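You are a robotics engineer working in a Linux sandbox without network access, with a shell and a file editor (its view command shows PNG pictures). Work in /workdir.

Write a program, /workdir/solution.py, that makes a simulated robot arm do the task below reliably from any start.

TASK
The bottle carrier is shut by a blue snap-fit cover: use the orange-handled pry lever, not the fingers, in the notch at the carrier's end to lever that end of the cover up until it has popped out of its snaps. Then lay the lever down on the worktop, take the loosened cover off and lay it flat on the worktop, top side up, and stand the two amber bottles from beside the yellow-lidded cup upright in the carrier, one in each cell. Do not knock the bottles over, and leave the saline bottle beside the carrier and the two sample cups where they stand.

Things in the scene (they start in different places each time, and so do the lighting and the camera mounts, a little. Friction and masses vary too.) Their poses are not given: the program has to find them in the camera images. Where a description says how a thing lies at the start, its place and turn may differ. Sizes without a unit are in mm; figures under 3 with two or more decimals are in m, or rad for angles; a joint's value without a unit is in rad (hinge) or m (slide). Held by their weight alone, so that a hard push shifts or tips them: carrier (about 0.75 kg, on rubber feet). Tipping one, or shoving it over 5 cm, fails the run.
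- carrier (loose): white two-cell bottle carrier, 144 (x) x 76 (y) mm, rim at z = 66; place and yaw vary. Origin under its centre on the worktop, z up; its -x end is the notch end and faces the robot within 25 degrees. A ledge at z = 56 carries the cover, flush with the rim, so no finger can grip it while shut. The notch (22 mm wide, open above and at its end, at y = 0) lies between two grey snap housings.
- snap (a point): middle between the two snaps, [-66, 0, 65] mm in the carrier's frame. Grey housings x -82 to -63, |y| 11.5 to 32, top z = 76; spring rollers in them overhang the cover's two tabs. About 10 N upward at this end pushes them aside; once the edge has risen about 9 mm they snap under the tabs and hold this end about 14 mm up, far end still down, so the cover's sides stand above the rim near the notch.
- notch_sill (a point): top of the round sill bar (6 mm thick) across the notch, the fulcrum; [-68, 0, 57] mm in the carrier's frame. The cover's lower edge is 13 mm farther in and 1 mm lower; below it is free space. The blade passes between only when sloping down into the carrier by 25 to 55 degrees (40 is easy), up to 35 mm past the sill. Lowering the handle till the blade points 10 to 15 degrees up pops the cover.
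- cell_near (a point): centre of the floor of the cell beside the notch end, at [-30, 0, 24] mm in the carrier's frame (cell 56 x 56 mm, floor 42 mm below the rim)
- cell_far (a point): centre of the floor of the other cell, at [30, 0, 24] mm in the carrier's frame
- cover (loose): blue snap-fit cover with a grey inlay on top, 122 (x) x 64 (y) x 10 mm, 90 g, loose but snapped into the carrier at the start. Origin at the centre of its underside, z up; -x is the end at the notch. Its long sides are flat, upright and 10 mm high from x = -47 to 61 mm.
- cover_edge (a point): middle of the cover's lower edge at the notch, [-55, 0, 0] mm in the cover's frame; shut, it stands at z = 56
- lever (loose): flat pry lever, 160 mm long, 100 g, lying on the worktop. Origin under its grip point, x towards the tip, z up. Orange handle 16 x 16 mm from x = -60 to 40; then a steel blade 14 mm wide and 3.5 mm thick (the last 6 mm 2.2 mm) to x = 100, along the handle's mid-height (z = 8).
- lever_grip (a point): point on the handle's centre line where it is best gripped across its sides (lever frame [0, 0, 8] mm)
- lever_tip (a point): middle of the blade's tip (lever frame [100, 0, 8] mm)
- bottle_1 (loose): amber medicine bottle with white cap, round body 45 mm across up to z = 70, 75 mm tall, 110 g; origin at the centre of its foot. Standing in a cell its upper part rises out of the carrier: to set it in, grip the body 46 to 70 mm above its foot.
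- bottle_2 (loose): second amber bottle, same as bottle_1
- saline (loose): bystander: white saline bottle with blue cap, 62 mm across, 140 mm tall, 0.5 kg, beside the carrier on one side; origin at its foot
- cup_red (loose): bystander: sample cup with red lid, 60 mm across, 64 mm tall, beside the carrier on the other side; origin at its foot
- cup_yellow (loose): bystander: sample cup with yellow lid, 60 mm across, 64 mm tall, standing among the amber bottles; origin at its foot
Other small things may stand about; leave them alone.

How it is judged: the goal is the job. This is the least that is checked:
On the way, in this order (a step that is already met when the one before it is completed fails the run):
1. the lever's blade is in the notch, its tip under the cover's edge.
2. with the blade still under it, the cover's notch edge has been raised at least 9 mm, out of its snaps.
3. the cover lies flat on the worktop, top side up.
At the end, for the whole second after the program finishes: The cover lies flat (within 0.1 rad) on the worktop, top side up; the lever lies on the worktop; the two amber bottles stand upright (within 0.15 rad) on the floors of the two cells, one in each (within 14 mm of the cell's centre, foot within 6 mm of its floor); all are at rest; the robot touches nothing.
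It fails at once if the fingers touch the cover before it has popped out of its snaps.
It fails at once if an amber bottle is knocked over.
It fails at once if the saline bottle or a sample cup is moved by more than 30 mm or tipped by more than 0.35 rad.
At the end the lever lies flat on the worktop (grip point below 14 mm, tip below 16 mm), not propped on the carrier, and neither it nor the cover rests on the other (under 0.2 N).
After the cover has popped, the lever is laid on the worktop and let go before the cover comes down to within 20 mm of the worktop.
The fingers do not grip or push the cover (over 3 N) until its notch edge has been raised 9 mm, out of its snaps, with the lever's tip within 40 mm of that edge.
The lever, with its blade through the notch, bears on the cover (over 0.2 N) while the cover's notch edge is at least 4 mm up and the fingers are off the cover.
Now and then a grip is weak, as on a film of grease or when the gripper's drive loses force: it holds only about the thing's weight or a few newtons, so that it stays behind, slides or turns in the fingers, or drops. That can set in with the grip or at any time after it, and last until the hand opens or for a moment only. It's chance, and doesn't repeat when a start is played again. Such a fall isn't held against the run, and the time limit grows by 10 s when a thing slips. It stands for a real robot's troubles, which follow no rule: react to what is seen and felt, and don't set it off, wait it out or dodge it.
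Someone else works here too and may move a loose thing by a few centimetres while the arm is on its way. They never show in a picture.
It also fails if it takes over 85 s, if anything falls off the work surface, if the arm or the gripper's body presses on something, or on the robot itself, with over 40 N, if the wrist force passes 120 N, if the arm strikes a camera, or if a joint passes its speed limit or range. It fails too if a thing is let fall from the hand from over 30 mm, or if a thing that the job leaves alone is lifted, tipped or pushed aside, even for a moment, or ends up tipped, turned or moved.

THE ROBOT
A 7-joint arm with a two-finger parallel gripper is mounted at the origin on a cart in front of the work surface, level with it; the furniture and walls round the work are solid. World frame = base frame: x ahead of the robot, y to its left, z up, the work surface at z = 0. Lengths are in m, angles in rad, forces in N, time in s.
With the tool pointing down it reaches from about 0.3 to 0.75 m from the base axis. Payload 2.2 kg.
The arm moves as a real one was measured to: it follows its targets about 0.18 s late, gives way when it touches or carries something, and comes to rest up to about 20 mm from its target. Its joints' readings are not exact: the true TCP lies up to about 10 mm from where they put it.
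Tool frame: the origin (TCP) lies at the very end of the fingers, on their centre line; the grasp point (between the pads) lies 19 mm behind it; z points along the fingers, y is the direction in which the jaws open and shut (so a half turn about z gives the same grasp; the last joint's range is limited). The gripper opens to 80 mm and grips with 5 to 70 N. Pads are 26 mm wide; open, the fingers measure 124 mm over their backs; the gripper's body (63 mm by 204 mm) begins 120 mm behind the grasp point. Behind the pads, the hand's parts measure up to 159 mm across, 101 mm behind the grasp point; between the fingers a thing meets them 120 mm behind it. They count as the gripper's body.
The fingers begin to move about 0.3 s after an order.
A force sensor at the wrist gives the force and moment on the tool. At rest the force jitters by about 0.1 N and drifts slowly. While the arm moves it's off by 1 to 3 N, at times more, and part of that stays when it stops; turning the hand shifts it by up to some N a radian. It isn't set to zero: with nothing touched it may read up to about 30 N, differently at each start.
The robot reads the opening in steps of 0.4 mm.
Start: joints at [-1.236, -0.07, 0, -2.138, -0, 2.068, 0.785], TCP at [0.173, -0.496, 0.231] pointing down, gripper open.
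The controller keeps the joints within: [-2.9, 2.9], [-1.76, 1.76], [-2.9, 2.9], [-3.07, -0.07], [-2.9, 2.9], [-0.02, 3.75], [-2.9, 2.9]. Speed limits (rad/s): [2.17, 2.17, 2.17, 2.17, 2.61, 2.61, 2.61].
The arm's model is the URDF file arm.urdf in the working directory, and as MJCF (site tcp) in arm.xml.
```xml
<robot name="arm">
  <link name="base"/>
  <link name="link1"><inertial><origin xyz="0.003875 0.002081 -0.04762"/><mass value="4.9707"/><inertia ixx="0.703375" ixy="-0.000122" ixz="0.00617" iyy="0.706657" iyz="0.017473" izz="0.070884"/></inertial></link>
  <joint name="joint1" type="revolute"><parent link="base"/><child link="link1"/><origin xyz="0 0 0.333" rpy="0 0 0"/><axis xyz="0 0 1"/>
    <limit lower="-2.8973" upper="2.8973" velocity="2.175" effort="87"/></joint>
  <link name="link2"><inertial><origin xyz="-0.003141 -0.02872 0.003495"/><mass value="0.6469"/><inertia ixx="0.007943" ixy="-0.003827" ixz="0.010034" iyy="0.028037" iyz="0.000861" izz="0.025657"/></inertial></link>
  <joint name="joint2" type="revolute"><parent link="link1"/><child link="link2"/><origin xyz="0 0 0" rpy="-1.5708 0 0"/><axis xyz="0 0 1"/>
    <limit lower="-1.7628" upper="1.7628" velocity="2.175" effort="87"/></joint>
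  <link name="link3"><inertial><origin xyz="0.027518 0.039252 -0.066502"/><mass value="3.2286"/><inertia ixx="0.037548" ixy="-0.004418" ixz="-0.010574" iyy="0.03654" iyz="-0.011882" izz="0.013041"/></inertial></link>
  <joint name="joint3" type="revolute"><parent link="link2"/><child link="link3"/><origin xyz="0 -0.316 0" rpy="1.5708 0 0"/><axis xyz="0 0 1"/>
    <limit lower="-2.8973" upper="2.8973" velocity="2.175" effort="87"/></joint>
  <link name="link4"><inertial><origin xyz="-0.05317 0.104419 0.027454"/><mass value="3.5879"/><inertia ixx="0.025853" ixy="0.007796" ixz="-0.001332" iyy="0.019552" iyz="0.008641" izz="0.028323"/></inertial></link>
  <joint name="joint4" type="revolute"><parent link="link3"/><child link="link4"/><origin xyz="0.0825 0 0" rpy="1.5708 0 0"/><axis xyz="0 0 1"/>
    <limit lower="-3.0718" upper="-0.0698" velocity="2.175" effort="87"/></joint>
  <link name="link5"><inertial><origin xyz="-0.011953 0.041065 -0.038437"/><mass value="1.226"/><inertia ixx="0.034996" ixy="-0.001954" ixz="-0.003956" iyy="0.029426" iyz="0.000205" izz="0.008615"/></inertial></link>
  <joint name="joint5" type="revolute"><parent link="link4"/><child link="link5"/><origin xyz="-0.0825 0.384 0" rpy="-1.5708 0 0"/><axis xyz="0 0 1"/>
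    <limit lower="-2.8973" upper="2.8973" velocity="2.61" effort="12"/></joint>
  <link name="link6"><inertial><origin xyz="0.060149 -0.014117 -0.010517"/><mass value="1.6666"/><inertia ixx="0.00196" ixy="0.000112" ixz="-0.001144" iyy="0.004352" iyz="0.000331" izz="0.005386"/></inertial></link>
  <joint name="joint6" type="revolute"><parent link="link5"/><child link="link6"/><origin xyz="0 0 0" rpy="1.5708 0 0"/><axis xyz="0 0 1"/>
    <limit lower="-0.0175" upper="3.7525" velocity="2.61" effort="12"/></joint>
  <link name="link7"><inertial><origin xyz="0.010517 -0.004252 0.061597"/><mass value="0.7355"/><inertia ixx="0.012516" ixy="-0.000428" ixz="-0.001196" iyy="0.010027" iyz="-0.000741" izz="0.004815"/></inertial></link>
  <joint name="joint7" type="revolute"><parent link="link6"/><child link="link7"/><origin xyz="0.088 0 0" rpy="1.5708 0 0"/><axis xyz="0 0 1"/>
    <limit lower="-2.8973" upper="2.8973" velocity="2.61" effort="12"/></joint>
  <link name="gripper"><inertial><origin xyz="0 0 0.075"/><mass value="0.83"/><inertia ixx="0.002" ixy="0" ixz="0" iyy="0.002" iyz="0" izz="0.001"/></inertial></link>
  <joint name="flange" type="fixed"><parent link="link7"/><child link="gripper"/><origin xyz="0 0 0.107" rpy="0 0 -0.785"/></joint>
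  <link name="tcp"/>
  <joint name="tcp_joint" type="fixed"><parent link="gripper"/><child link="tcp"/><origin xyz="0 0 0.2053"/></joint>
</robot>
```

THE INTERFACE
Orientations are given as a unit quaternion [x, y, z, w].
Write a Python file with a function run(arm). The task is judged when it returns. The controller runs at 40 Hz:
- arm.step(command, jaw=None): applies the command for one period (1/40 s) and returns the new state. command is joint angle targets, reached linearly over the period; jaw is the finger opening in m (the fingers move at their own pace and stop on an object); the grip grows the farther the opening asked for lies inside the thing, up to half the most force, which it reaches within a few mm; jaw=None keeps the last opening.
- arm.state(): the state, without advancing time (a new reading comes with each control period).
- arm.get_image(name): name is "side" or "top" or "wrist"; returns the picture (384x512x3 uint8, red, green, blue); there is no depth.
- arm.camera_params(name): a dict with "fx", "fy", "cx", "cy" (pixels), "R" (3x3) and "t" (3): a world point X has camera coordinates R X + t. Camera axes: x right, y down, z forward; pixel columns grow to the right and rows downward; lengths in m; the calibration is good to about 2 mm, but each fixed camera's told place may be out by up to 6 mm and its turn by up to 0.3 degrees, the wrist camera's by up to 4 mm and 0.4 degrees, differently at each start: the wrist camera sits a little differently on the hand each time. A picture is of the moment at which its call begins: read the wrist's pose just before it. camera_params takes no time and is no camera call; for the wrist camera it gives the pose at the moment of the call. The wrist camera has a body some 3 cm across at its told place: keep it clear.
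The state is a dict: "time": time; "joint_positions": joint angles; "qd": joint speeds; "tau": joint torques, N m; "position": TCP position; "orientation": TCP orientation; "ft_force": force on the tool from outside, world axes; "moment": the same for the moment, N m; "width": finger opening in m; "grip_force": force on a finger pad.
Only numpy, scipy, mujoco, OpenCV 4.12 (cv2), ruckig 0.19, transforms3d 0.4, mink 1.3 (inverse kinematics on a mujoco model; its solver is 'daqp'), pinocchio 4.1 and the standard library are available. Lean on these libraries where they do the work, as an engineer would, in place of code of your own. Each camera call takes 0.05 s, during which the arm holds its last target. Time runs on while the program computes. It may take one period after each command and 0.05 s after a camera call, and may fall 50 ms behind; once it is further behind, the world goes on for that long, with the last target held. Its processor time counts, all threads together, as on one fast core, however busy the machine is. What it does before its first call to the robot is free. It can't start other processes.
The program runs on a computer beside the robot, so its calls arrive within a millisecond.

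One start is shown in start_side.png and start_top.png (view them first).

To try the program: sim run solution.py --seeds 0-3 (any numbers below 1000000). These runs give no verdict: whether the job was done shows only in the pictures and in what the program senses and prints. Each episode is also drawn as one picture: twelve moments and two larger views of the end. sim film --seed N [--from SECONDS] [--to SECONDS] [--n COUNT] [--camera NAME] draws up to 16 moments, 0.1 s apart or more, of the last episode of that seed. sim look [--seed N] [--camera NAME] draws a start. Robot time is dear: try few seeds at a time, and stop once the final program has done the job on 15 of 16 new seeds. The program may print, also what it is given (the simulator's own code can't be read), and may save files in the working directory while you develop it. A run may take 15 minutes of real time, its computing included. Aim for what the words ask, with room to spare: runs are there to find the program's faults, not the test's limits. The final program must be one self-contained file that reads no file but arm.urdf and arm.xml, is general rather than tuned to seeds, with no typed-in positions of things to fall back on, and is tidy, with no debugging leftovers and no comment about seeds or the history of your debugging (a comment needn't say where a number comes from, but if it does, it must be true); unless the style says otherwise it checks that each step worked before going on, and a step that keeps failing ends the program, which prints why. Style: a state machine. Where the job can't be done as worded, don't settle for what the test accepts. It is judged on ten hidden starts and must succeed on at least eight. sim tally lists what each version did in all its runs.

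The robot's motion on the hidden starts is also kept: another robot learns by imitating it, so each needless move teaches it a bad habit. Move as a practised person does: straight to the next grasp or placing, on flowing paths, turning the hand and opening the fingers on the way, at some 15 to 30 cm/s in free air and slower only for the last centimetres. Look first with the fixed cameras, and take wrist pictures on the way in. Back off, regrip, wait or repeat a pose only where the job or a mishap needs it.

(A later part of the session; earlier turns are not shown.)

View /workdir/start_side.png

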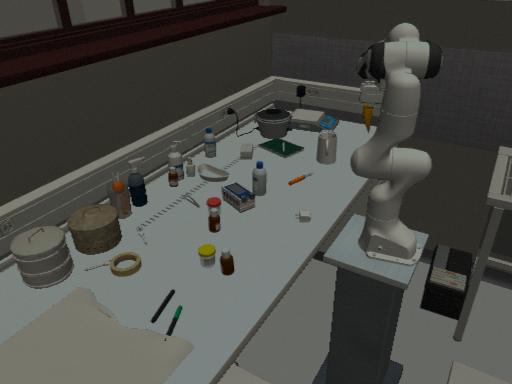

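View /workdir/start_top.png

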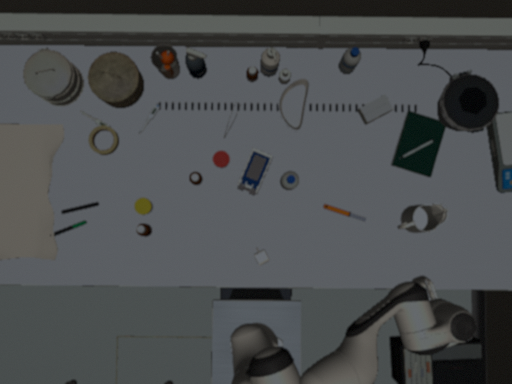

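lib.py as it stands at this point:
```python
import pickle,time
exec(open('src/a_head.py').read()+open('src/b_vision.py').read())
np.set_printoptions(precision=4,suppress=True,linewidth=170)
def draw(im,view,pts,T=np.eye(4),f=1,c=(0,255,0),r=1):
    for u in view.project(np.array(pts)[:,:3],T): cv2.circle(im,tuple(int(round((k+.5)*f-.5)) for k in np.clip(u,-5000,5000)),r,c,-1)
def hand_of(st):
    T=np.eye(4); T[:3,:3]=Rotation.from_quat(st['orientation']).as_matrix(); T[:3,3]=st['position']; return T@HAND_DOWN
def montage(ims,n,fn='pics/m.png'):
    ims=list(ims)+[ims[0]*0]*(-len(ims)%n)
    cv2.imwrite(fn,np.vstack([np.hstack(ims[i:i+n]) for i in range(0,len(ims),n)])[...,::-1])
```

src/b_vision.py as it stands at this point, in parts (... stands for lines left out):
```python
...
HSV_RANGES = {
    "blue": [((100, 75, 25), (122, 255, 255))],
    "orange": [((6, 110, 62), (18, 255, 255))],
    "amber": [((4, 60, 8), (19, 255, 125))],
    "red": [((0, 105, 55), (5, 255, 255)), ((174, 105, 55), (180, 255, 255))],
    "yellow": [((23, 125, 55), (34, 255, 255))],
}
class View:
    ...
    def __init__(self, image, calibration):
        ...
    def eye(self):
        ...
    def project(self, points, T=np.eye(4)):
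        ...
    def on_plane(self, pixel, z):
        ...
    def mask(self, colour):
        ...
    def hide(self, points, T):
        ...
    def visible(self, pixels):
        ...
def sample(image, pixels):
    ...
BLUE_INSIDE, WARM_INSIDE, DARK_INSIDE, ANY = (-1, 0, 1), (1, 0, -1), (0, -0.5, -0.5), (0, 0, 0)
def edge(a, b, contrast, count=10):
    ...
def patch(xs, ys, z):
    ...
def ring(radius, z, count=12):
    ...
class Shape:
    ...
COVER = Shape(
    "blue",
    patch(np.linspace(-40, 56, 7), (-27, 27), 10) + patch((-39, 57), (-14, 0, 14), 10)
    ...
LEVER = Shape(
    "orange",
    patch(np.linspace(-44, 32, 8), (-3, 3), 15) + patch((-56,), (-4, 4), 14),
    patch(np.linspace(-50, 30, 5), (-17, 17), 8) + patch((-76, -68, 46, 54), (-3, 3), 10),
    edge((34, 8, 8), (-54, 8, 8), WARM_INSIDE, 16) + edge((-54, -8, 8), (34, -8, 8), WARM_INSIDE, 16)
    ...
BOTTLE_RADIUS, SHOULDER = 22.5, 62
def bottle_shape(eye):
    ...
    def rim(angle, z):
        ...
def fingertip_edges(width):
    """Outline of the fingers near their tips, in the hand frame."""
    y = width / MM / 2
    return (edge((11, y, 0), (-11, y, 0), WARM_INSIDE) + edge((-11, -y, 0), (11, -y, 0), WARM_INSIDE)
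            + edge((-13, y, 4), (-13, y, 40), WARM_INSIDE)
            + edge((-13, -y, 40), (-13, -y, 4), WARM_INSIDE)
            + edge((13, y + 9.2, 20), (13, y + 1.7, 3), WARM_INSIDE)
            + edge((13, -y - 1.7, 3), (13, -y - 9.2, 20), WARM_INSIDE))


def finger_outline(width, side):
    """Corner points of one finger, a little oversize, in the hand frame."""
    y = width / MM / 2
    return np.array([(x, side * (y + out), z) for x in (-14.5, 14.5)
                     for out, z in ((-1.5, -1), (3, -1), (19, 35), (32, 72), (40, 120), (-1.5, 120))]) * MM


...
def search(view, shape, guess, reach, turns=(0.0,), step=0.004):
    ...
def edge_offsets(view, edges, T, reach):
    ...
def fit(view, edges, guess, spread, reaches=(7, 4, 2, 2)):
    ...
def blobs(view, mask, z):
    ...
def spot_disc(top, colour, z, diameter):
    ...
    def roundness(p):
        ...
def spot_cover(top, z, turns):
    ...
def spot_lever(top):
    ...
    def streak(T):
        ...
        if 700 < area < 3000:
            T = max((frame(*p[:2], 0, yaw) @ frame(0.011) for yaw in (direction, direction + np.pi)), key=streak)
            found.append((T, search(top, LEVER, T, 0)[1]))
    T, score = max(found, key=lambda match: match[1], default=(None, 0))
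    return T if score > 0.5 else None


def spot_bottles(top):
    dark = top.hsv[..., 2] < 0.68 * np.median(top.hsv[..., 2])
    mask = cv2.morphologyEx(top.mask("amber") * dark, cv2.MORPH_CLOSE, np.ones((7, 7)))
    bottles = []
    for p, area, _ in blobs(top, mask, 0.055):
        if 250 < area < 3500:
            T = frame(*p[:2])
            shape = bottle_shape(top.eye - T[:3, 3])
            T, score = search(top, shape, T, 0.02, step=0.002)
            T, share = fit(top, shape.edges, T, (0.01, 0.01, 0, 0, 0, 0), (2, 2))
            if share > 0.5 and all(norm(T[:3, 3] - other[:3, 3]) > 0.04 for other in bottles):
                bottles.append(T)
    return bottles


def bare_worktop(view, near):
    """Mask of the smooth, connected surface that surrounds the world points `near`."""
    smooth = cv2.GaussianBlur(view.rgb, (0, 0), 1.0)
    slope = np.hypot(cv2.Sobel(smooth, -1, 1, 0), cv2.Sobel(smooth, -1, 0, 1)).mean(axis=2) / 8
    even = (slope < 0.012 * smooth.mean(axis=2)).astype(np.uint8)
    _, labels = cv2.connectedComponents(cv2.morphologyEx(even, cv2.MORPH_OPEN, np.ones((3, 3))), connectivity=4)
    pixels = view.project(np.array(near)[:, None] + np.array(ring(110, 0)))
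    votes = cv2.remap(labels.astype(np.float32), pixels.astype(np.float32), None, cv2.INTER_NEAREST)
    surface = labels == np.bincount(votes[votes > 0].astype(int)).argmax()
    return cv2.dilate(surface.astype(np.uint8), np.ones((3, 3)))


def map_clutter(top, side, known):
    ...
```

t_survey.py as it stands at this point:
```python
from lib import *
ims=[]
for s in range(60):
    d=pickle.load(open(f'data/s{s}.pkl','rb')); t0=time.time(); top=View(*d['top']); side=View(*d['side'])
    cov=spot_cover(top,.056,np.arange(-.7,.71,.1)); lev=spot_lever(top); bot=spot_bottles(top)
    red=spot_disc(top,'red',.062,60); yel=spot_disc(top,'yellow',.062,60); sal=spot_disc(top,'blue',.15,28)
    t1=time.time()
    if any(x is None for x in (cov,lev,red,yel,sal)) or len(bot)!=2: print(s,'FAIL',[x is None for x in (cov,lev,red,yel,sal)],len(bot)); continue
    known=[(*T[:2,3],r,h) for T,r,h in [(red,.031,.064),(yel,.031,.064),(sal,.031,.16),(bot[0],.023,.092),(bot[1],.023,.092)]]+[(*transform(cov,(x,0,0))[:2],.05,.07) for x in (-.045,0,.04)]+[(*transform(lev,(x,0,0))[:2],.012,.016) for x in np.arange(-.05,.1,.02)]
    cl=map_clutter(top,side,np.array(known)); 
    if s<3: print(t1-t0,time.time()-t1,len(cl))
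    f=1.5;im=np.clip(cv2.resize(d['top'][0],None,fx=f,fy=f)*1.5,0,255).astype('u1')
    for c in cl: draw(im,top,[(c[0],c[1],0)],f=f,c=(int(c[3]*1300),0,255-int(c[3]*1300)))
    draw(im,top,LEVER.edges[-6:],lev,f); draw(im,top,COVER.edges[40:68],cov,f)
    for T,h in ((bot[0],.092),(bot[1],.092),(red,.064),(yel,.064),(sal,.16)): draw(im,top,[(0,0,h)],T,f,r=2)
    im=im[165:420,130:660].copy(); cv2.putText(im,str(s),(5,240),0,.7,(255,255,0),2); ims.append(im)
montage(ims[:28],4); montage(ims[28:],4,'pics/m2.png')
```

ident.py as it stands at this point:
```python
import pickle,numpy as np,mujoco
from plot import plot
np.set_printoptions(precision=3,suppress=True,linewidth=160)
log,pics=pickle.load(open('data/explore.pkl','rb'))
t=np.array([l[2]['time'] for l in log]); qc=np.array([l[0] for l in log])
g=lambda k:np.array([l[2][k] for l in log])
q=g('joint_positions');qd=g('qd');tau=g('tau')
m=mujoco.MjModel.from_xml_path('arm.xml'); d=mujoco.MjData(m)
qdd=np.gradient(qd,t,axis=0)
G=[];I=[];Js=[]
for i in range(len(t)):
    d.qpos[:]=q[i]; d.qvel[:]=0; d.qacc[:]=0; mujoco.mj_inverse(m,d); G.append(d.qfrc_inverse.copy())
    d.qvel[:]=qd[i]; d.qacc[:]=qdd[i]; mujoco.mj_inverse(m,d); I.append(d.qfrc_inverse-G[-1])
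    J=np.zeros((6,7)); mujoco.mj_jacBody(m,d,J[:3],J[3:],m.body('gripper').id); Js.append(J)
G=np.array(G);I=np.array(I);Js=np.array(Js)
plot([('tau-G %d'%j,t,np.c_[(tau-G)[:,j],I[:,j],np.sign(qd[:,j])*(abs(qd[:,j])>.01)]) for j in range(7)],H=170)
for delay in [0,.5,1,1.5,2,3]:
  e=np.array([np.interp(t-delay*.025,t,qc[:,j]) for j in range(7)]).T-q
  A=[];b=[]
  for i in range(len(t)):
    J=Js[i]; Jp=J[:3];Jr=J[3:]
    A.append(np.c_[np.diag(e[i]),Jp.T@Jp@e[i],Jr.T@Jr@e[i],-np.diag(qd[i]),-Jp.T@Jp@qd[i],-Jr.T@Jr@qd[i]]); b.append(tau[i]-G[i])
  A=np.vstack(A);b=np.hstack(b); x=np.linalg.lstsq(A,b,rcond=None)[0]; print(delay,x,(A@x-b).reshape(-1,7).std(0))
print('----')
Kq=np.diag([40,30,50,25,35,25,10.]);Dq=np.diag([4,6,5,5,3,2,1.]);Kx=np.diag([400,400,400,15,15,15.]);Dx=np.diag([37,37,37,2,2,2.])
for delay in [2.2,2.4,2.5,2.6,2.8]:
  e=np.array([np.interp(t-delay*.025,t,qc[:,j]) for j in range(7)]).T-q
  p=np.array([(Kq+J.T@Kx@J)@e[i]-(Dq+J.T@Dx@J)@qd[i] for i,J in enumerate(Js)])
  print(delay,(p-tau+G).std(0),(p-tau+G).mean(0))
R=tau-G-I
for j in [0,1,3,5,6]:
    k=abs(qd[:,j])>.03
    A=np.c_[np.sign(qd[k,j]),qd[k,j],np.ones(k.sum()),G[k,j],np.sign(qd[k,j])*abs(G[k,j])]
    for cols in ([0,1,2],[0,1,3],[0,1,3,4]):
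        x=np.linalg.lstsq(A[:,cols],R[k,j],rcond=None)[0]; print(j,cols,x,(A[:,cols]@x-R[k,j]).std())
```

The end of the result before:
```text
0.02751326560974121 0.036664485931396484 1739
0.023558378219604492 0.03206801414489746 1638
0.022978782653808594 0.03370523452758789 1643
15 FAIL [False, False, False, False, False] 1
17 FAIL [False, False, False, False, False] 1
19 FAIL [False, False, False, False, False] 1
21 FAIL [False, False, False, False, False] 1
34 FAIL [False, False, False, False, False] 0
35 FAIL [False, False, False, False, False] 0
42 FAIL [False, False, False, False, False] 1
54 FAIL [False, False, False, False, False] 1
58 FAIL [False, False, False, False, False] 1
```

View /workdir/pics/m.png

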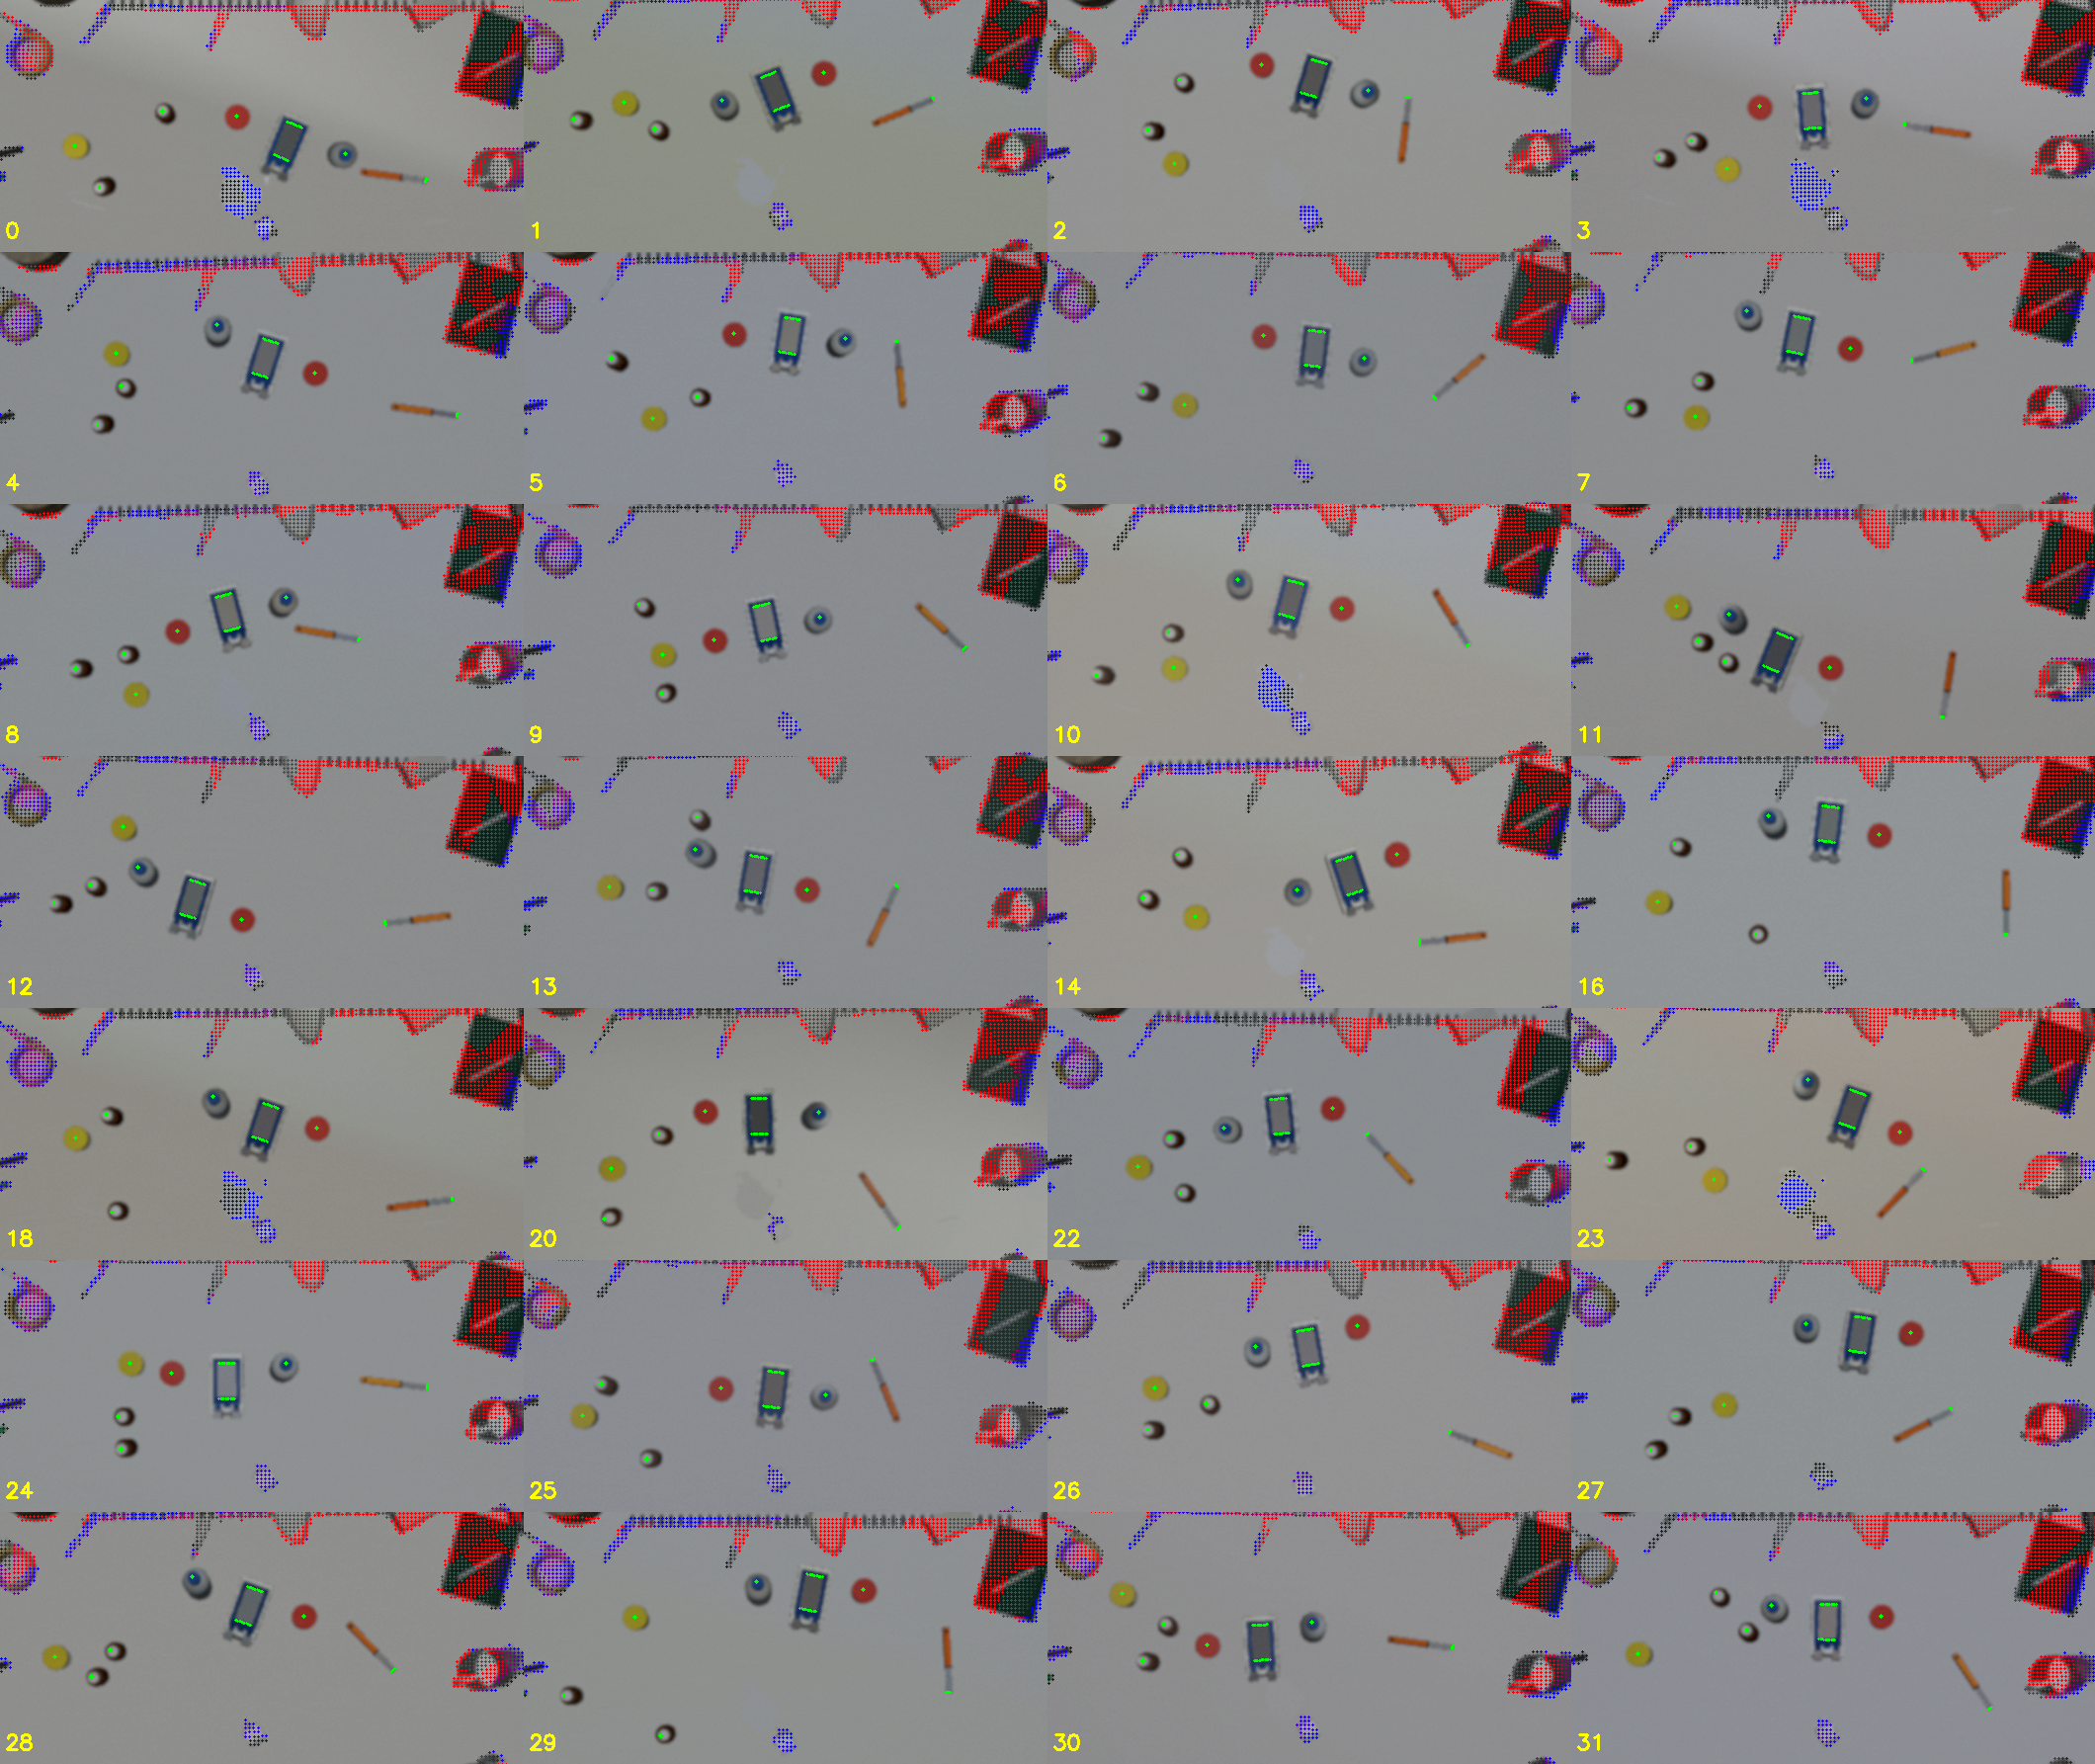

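```bash
cd /workdir; python - <<'E'
s=open('src/b_vision.py').read()
a=s.index('def spot_bottles'); b=s.index('def bare_worktop')
s=s[:a]+'''def spot_bottles(top):
    """Frames of the upright amber bottles: dark, warm-coloured rings."""
    dark = top.hsv[..., 2] < 0.68 * np.median(top.hsv[..., 2])
    warm = cv2.blur(top.rgb[..., 0] - top.rgb[..., 2], (2, 2)) > 3
    mask = cv2.morphologyEx((dark & warm).astype(np.uint8), cv2.MORPH_CLOSE, np.ones((6, 6)))
    bottles = []
    for p, area, _ in blobs(top, mask, 0.055):
        if 400 < area < 3500:
            T = frame(*p[:2])
            T, share = fit(top, bottle_shape(top.eye - T[:3, 3]).edges, T, (0.01, 0.01, 0, 0, 0, 0), (3, 2, 2))
            if share > 0.7 and all(norm(T[:3, 3] - other[:3, 3]) > 0.04 for other in bottles):
                bottles.append(T)
    return bottles


'''+s[b:]
open('src/b_vision.py','w').write(s)
E
python t_survey.py
cat > t_wrist.py <<'E'
from lib import *
ims=[];res=[];off=[]
for s in range(60):
    d=pickle.load(open(f'data/s{s}.pkl','rb')); v=View(*d['wrist']); H=hand_of(d['s']); E=np.array(fingertip_edges(d['s']['width']))
    T,sh=fit(v,E,H,(.004,.004,.004,0,0,0),(10,5,2,2)); res.append([*coords(inv(H)@T)[:3]*1e3,sh]); o=edge_offsets(v,E,T,2); off.append(np.where(o[3],o[2],np.nan))
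    if s<2:
        for sd in (-1,1): v.hide(finger_outline(d['s']['width'],sd),T)
        im=d['wrist'][0].copy(); im[v.hidden>0,2]+=80; im=cv2.resize(im,None,fx=2,fy=2); draw(im,v,E,T,2); ims.append(im)
res=np.array(res); print(res.mean(0),res.std(0),res.min(0),res.max(0)); print(np.nanmean(off,0).reshape(6,-1).round(2),np.nanstd(off,0).reshape(6,-1).mean(1))
log,pics=pickle.load(open('data/explore.pkl','rb'))
for i in (0,4,6,12):
    im,p,st=pics[i]; v=View(im,p); H=hand_of(st); T,sh=fit(v,fingertip_edges(st['width']),H,(.004,.004,.004,0,0,0),(10,5,2,2)); print(coords(inv(H)@T)[:3]*1e3,sh)
montage(ims,2)
E
python t_wrist.py
```

View /workdir/pics/m.png

View /workdir/pics/m2.png

```text
0.027445077896118164 0.038732290267944336 1739
1 FAIL [False, False, False, False, False] 1
2 FAIL [False, False, False, False, False] 0
3 FAIL [False, False, False, False, False] 0
4 FAIL [False, False, False, False, False] 0
5 FAIL [False, False, False, False, False] 1
6 FAIL [False, False, False, False, False] 0
7 FAIL [False, False, False, False, False] 1
8 FAIL [False, False, False, False, False] 1
9 FAIL [False, False, False, False, False] 1
10 FAIL [False, False, False, False, False] 1
11 FAIL [False, False, False, False, False] 1
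12 FAIL [False, False, False, False, False] 0
14 FAIL [False, False, False, False, False] 0
15 FAIL [False, False, False, False, False] 1
16 FAIL [False, False, False, False, False] 1
17 FAIL [False, False, False, False, False] 1
18 FAIL [False, False, False, False, False] 0
20 FAIL [False, False, False, False, False] 1
23 FAIL [False, False, False, False, False] 1
24 FAIL [False, False, False, False, False] 1
26 FAIL [False, False, False, False, False] 1
27 FAIL [False, False, False, False, False] 0
29 FAIL [False, False, False, False, False] 1
31 FAIL [False, False, False, False, False] 1
32 FAIL [False, False, False, False, False] 0
34 FAIL [False, False, False, False, False] 1
35 FAIL [False, False, False, False, False] 1
36 FAIL [False, False, False, False, False] 1
39 FAIL [False, False, False, False, False] 0
40 FAIL [False, False, False, False, False] 1
41 FAIL [False, False, False, False, False] 0
42 FAIL [False, False, False, False, False] 1
44 FAIL [False, False, False, False, False] 0
45 FAIL [False, False, False, False, False] 0
46 FAIL [False, False, False, False, False] 0
47 FAIL [False, False, False, False, False] 1
48 FAIL [False, False, False, False, False] 0
49 FAIL [False, False, False, False, False] 1
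50 FAIL [False, False, False, False, False] 0
51 FAIL [False, False, False, False, False] 1
52 FAIL [False, False, False, False, False] 1
53 FAIL [False, False, False, False, False] 1
55 FAIL [False, False, False, False, False] 1
56 FAIL [False, False, False, False, False] 1
57 FAIL [False, False, False, False, False] 0
[-2.946  -0.1702  0.8741  0.0578] [1.6106 2.3838 0.4303 0.0189] [-6.9013 -5.4838  0.0204  0.0167] [1.21   4.9869 2.0597 0.1   ]
[[ 0.99   nan   nan   nan   nan   nan   nan   nan   nan   nan]
 [  nan   nan   nan   nan   nan   nan   nan  1.14 -0.34  0.67]
 [  nan   nan   nan   nan   nan   nan   nan   nan   nan   nan]
 [  nan   nan   nan   nan   nan   nan   nan   nan   nan   nan]
 [ 1.6   0.72  0.63  0.47  0.51  0.78  0.75  0.18 -0.43 -0.99]
 [-0.8  -0.15  0.53  0.92  1.09  0.4   0.79  1.45  0.01  0.18]] [   nan    nan    nan    nan 0.7378 0.6194]
[-2.9664  0.089   0.7442] 0.06666666666666667
[-2.7944 -2.4558  0.9828] 0.21666666666666667
[-4.4912  0.0018  1.5758] 0.03333333333333333
[-2.6509  0.6628  0.6586] 0.06666666666666667
Traceback (most recent call last):
  File "/workdir/t_survey.py", line 17, in <module>
    montage(ims[:28],4); montage(ims[28:],4,'pics/m2.png')
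                         ~~~~~~~^^^^^^^^^^^^^^^^^^^^^^^^^^
  File "/workdir/lib.py", line 9, in montage
    ims=list(ims)+[ims[0]*0]*(-len(ims)%n)
                   ~~~^^^
IndexError: list index out of range
/workdir/t_wrist.py:9: RuntimeWarning: Mean of empty slice
  res=np.array(res); print(res.mean(0),res.std(0),res.min(0),res.max(0)); print(np.nanmean(off,0).reshape(6,-1).round(2),np.nanstd(off,0).reshape(6,-1).mean(1))
numpy/lib/_nanfunctions_impl.py:2015: RuntimeWarning: Degrees of freedom <= 0 for slice.
  var = nanvar(a, axis=axis, dtype=dtype, out=out, ddof=ddof,
```

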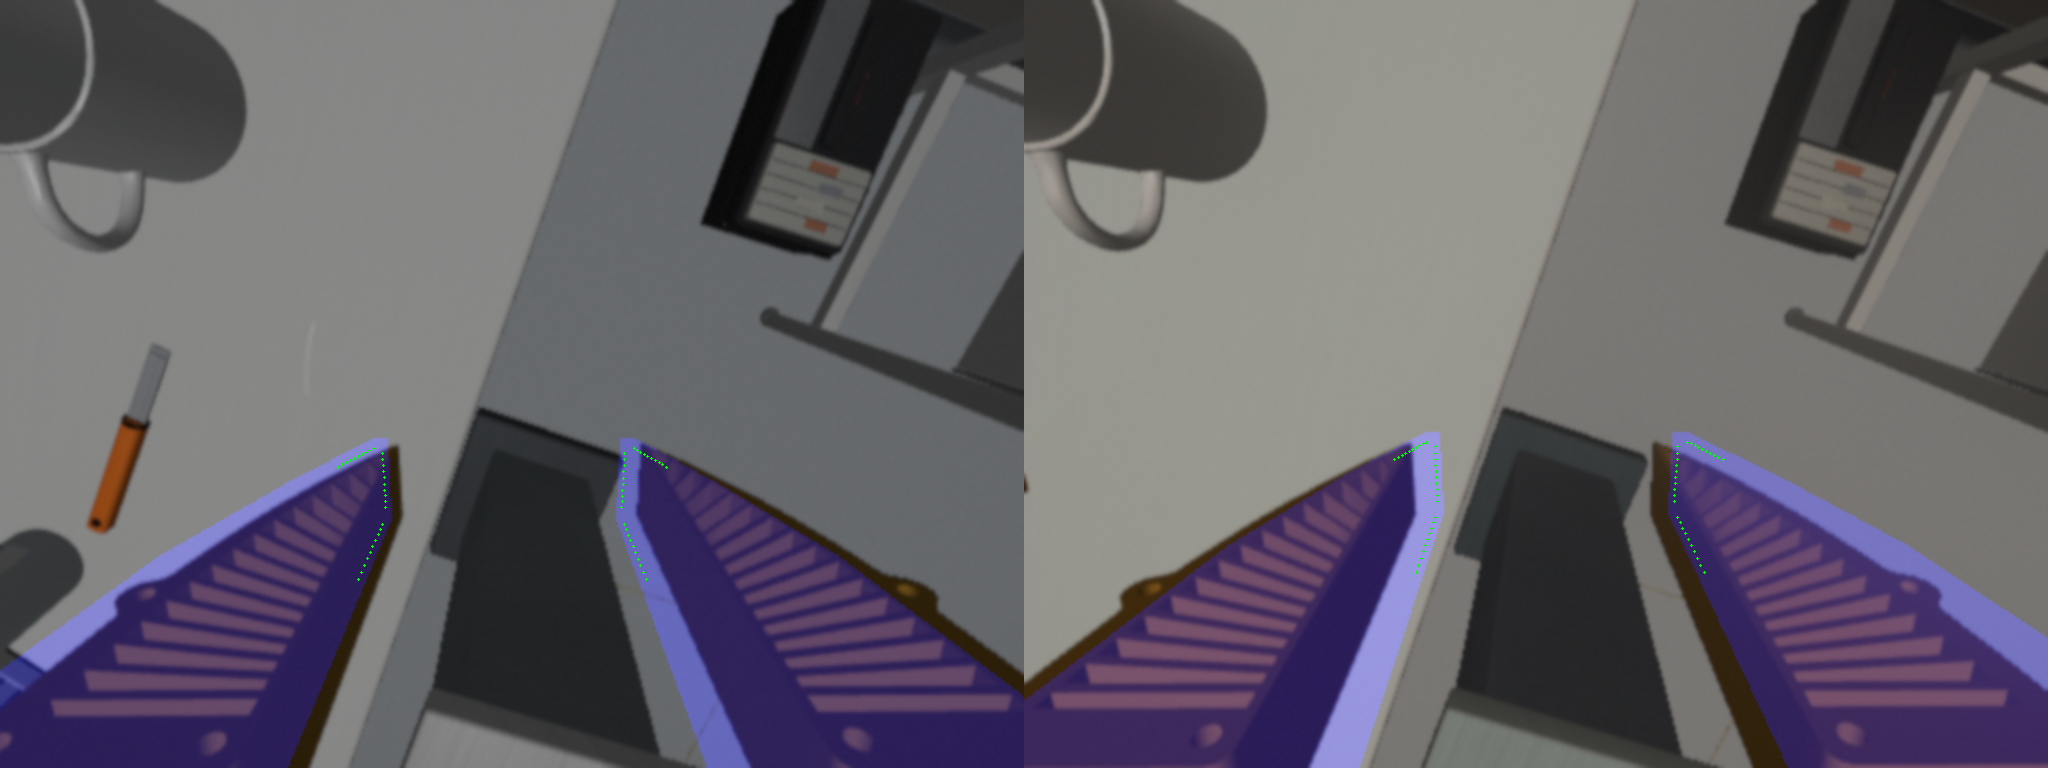

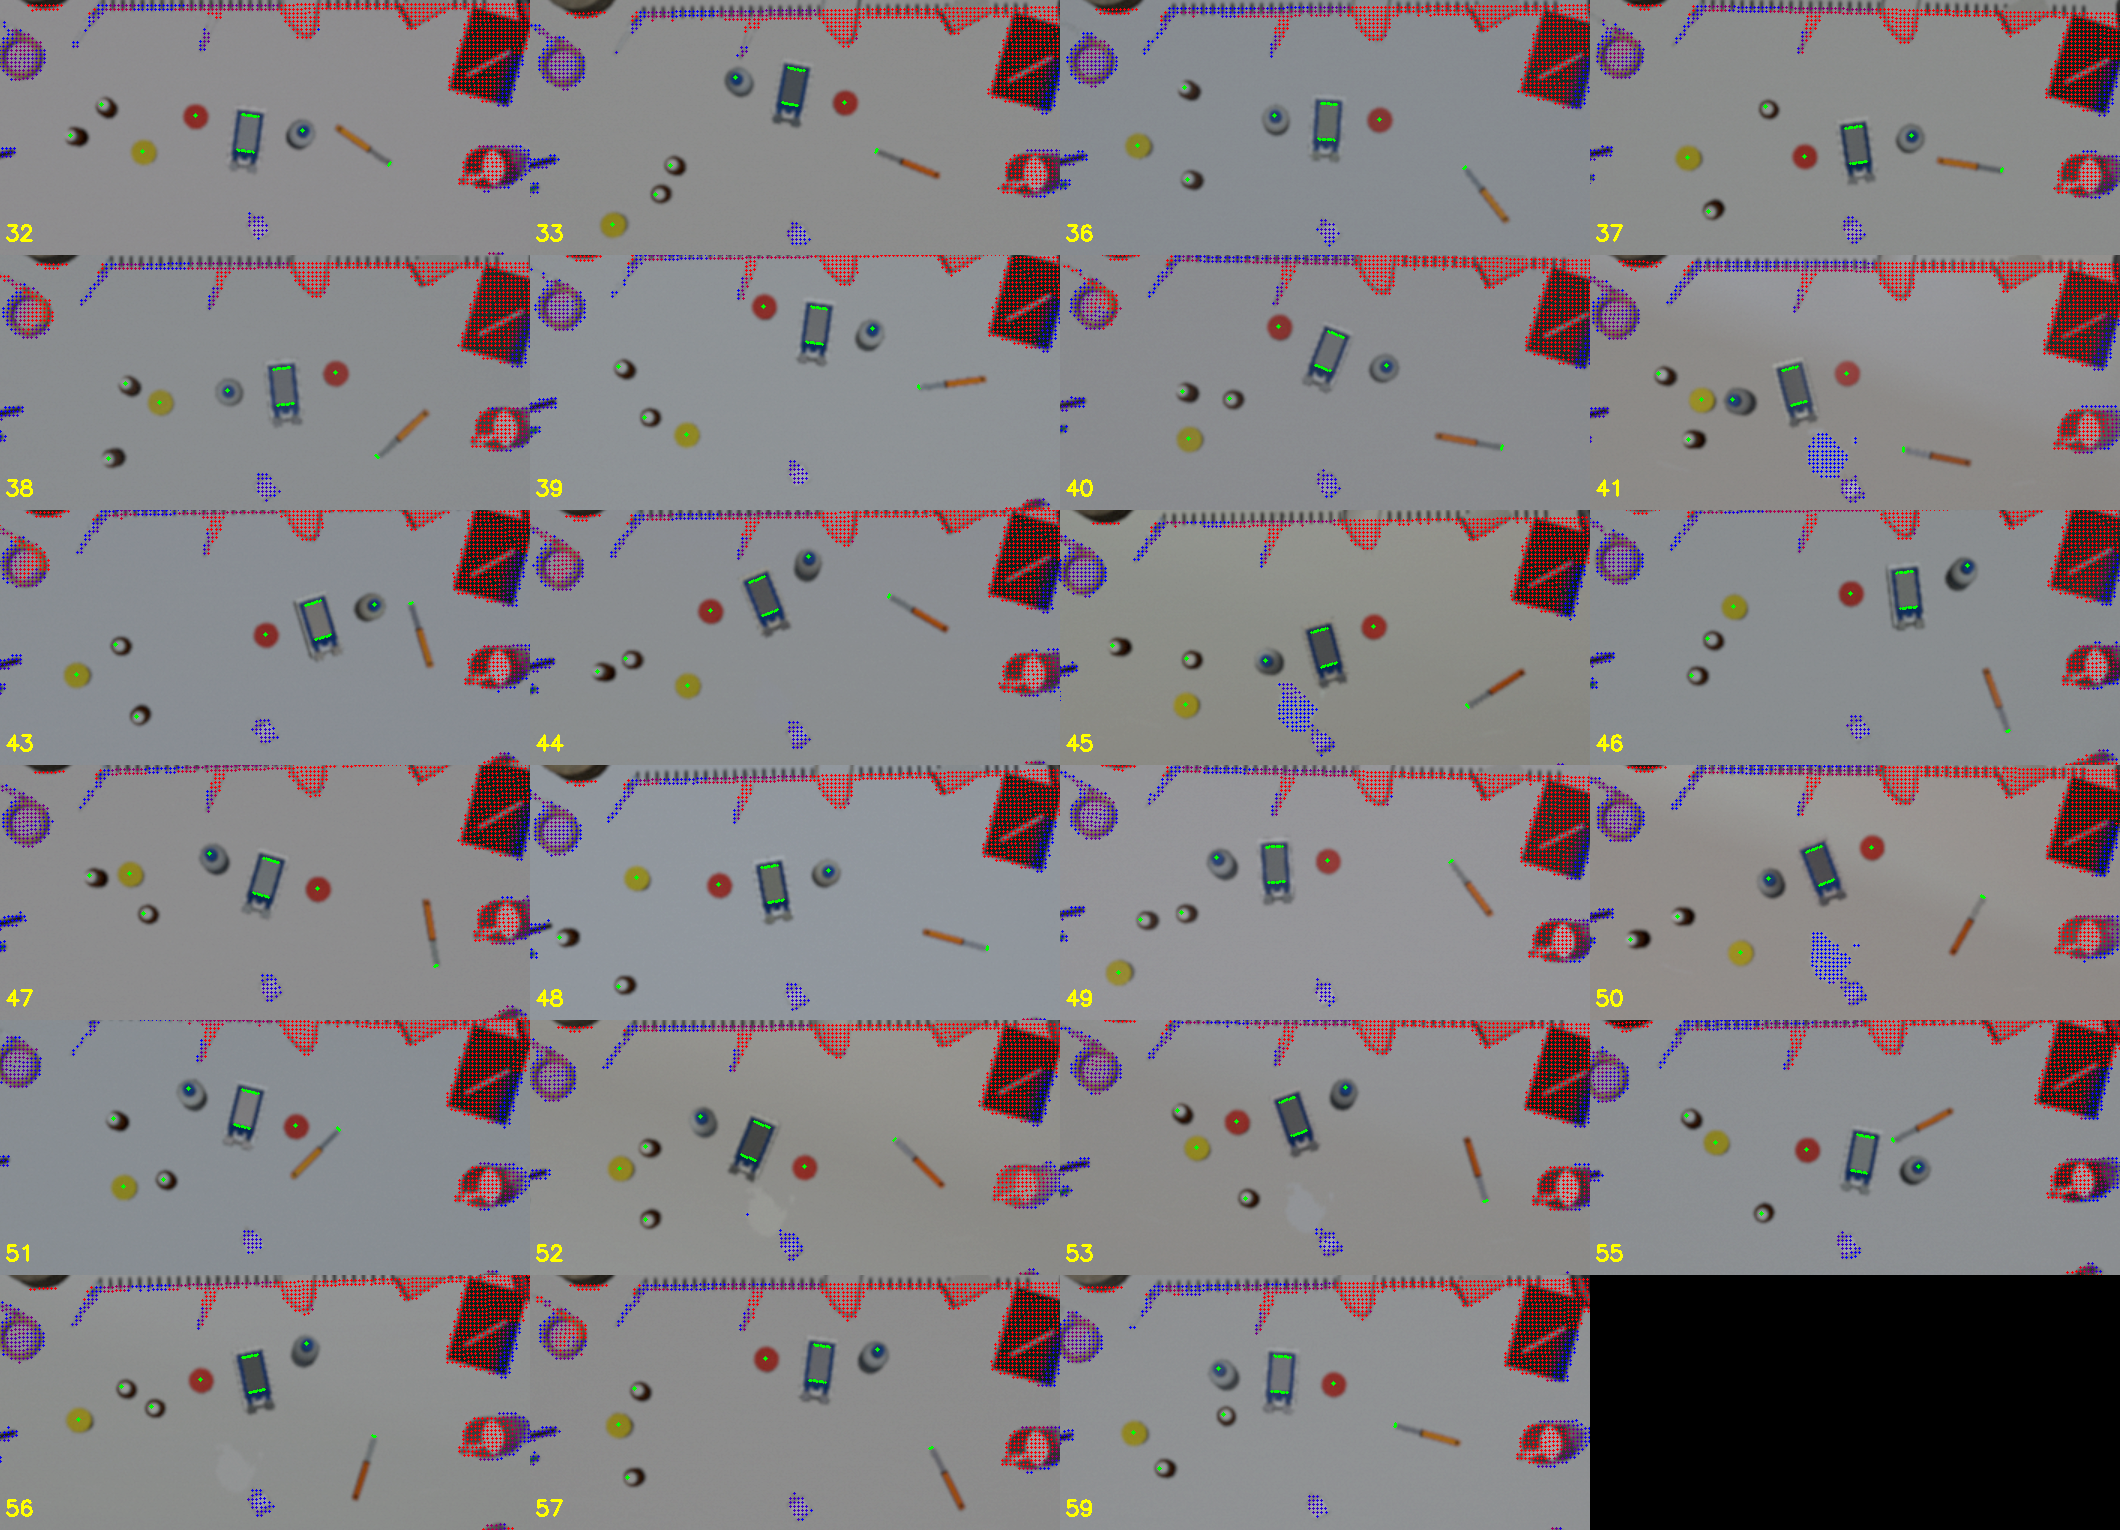

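```bash
cd /workdir; python - <<'E'
s=open('src/b_vision.py').read()
a=s.index('    return (edge((11, y, 0)'); b=s.index('def finger_outline')
s=s[:a]+'''    return (edge((-11, y, 0), (11, y, 0), WARM_INSIDE) + edge((11, -y, 0), (-11, -y, 0), WARM_INSIDE)
            + edge((-13, y, 40), (-13, y, 4), WARM_INSIDE)
            + edge((-13, -y, 4), (-13, -y, 40), WARM_INSIDE)
            + edge((13, y + 1.7, 3), (13, y + 9.2, 20), WARM_INSIDE)
            + edge((13, -y - 9.2, 20), (13, -y - 1.7, 3), WARM_INSIDE))


'''+s[b:]
s=s.replace("if share > 0.7 and all","if share > 0.4 and all")
open('src/b_vision.py','w').write(s)
E
python t_survey.py; python t_wrist.py
cat > t_b.py <<'E'
from lib import *
for s in range(60):
    d=pickle.load(open(f'data/s{s}.pkl','rb')); top=View(*d['top'])
    dark = top.hsv[..., 2] < 0.68 * np.median(top.hsv[..., 2])
    warm = cv2.blur(top.rgb[..., 0] - top.rgb[..., 2], (2, 2)) > 3
    mask = cv2.morphologyEx((dark & warm).astype(np.uint8), cv2.MORPH_CLOSE, np.ones((6, 6)))
    o=[]
    for p, area, _ in blobs(top, mask, 0.055):
        T = frame(*p[:2])
        T, share = fit(top, bottle_shape(top.eye - T[:3, 3]).edges, T, (0.01, 0.01, 0, 0, 0, 0), (3, 2, 2))
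        o.append('(%.2f %.2f) %d %.2f'%(*p[:2],area,share))
    print(s,np.median(top.hsv[..., 2]),o)
E
python t_b.py
```

```text
0.027120351791381836 0.03929901123046875 1739
1 FAIL [False, False, False, False, False] 3
0.022099971771240234 0.03593707084655762 1643
3 FAIL [False, False, False, False, False] 1
5 FAIL [False, False, False, False, False] 1
12 FAIL [False, False, False, False, False] 1
29 FAIL [False, False, False, False, False] 1
32 FAIL [False, False, False, False, False] 1
41 FAIL [False, False, False, False, False] 0
43 FAIL [False, False, False, False, False] 3
44 FAIL [False, False, False, False, False] 1
48 FAIL [False, False, False, False, False] 0
50 FAIL [False, False, False, False, False] 0
[1.0111 0.9272 1.1288 0.9894] [1.8399 1.4626 1.8063 0.0182] [-2.1114 -2.247  -2.684   0.9333] [4.6642 4.2543 4.418  1.    ]
[[-0.08 -0.03 -0.03 -0.08 -0.03 -0.04 -0.04 -0.01 -0.05 -0.17]
 [-0.01  0.03  0.03  0.03  0.04  0.01  0.    0.03  0.03  0.05]
 [ 0.09  0.08  0.05  0.04  0.03  0.   -0.03 -0.01 -0.06 -0.05]
 [-0.11 -0.09 -0.08 -0.05 -0.04 -0.02 -0.01  0.02  0.01  0.05]
 [-0.36 -0.37 -0.32 -0.21 -0.07  0.09  0.23  0.35  0.48  0.6 ]
 [ 0.82  0.6   0.39  0.24  0.12 -0.06 -0.2  -0.33 -0.37 -0.42]] [0.2024 0.2459 0.1273 0.118  0.2535 0.1961]
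[1.1695 0.6165 3.2661] 0.9833333333333333
[1.6108 0.64   4.2368] 0.9833333333333333
[1.834  0.6349 4.1538] 0.9833333333333333
[1.4248 0.6303 3.7104] 1.0
0 88.0 ['(0.57 0.22) 938 0.71', '(0.41 0.36) 1065 0.80']
1 92.0 ['(0.54 0.45) 1229 0.49', '(0.50 0.27) 1001 0.76', '(0.45 -0.61) 3288 0.29', '(0.43 -0.52) 2885 0.46', '(0.47 0.64) 703 0.10', '(0.39 0.69) 397 0.10']
2 96.0 ['(0.64 0.27) 970 0.49', '(0.53 0.35) 1072 0.54']
3 87.0 ['(0.49 0.30) 1030 0.44', '(0.45 0.37) 1039 0.39']
4 95.0 ['(0.53 0.29) 935 0.54', '(0.45 0.34) 984 0.61']
5 98.0 ['(0.58 0.37) 1037 0.32', '(0.49 0.17) 857 1.00', '(0.46 -0.63) 1142 0.29']
6 95.0 ['(0.48 0.35) 992 0.56', '(0.37 0.44) 1089 0.46']
7 95.0 ['(0.52 0.25) 949 0.90', '(0.46 0.41) 855 0.51']
8 95.0 ['(0.58 -0.09) 239 0.51', '(0.49 0.28) 920 1.00', '(0.45 -0.63) 3158 0.10', '(0.44 -0.54) 2704 0.29', '(0.46 0.39) 1106 0.44']
9 95.0 ['(0.58 0.33) 1115 0.46', '(0.39 0.27) 828 1.00']
10 97.0 ['(0.53 0.28) 838 0.83', '(0.48 0.63) 721 0.10', '(0.43 0.45) 1242 0.51', '(0.39 0.69) 381 0.12']
11 91.0 ['(0.51 0.28) 921 0.68', '(0.46 0.22) 898 1.00']
12 94.0 ['(0.51 0.37) 1134 0.59', '(0.47 0.45) 1263 0.39']
13 93.0 ['(0.68 0.18) 1099 1.00', '(0.51 0.29) 781 1.00']
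14 94.0 ['(0.61 0.28) 910 0.51', '(0.51 0.36) 975 0.49', '(0.39 0.69) 299 0.12']
15 95.0 ['(0.54 0.22) 651 0.73', '(0.53 0.35) 1040 0.51']
16 99.0 ['(0.60 0.34) 1005 0.46', '(0.40 0.15) 778 1.00']
17 94.0 ['(0.61 0.11) 245 0.46', '(0.54 0.39) 924 0.49', '(0.43 0.25) 643 1.00']
18 87.0 ['(0.58 0.35) 1137 0.44', '(0.48 0.63) 671 0.07', '(0.39 0.69) 413 0.10', '(0.36 0.33) 785 0.44', '(0.22 -0.51) 825 0.02']
19 94.0 ['(0.40 0.29) 611 0.88', '(0.32 0.30) 774 1.00']
20 82.0 ['(0.53 0.24) 817 1.00', '(0.35 0.36) 696 0.51']
21 95.0 ['(0.59 0.29) 865 0.98', '(0.39 0.30) 898 1.00']
22 96.0 ['(0.53 0.30) 903 0.85', '(0.46 -0.64) 733 0.37', '(0.40 0.27) 990 1.00']
23 98.0 ['(0.59 -0.09) 1862 0.29', '(0.51 -0.06) 582 0.37', '(0.49 0.28) 1035 0.90', '(0.48 0.62) 1022 0.07', '(0.46 0.47) 1406 0.41', '(0.48 -0.61) 477 0.29', '(0.40 0.68) 620 0.10', '(0.40 -0.55) 293 0.32']
24 97.0 ['(0.45 0.31) 862 0.56', '(0.37 0.31) 995 1.00']
25 96.0 ['(0.51 0.38) 1075 1.00', '(0.34 0.27) 859 1.00']
26 97.0 ['(0.49 0.21) 787 1.00', '(0.43 0.34) 1040 0.63']
27 91.0 ['(0.44 0.32) 936 0.59', '(0.37 0.37) 943 0.61']
28 93.0 ['(0.51 0.30) 919 0.78', '(0.45 0.35) 1029 0.71']
29 93.0 ['(0.41 0.48) 1080 0.34', '(0.32 0.26) 864 0.95']
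30 91.0 ['(0.53 0.31) 901 0.78', '(0.45 0.36) 1062 0.83']
31 98.0 ['(0.63 0.24) 975 0.54', '(0.54 0.17) 1019 1.00']
32 95.0 ['(0.59 0.35) 1165 0.49', '(0.52 0.42) 1202 0.34']
33 92.0 ['(0.46 0.27) 939 0.85', '(0.40 0.30) 883 0.85']
34 97.0 ['(0.57 0.35) 647 0.54', '(0.47 0.29) 693 1.00']
35 95.0 ['(0.48 0.48) 623 0.51', '(0.44 0.16) 497 1.00']
36 96.0 ['(0.63 0.30) 1082 0.66', '(0.42 0.29) 885 1.00']
37 93.0 ['(0.59 0.19) 898 1.00', '(0.35 0.31) 963 1.00']
38 94.0 ['(0.54 0.30) 1117 1.00', '(0.38 0.34) 900 1.00']
39 99.0 ['(0.56 0.38) 1133 0.41', '(0.44 0.32) 924 0.56']
40 94.0 ['(0.50 0.30) 1046 0.68', '(0.49 0.19) 720 1.00']
41 86.0 ['(0.56 0.42) 924 0.34', '(0.41 0.35) 1096 0.34']
42 93.0 ['(0.59 0.36) 1154 0.63', '(0.47 0.26) 889 1.00']
43 97.0 ['(0.59 -0.25) 545 0.54', '(0.51 0.32) 975 0.88', '(0.45 -0.62) 3372 0.10', '(0.44 -0.53) 2357 0.22', '(0.35 0.27) 898 1.00']
44 92.0 ['(0.49 0.37) 907 0.49', '(0.48 -0.63) 318 0.56', '(0.46 0.43) 1221 0.34']
45 90.0 ['(0.54 0.44) 1307 0.41', '(0.51 0.27) 869 0.56']
46 94.0 ['(0.52 0.31) 830 0.51', '(0.44 0.35) 765 0.46']
47 92.0 ['(0.58 0.38) 1197 0.46', '(0.49 0.26) 907 1.00']
48 103.0 ['(0.58 -0.10) 267 0.61', '(0.46 0.51) 966 0.39', '(0.34 0.37) 922 0.22']
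49 98.0 ['(0.49 0.31) 797 0.85', '(0.47 0.40) 807 0.51']
50 89.0 ['(0.47 0.37) 1097 0.37', '(0.46 0.63) 459 0.05', '(0.42 0.48) 1283 0.32', '(0.39 0.68) 369 0.15']
51 97.0 ['(0.58 0.30) 986 0.59', '(0.44 0.18) 903 1.00', '(0.46 -0.63) 396 0.39']
52 88.0 ['(0.55 0.30) 968 0.59', '(0.38 0.30) 831 0.88']
53 88.0 ['(0.60 0.32) 1020 0.46', '(0.40 0.16) 817 1.00']
54 95.0 ['(0.54 0.30) 1047 1.00', '(0.40 0.29) 592 1.00']
55 96.0 ['(0.60 0.34) 1151 0.49', '(0.38 0.17) 742 1.00']
56 89.0 ['(0.58 0.28) 758 0.54', '(0.54 0.22) 797 1.00']
57 93.0 ['(0.58 0.35) 1001 0.41', '(0.38 0.36) 874 0.41']
58 91.0 ['(0.61 0.18) 767 1.00', '(0.42 0.33) 771 0.93']
59 97.0 ['(0.52 0.18) 788 1.00', '(0.40 0.33) 922 1.00']
```

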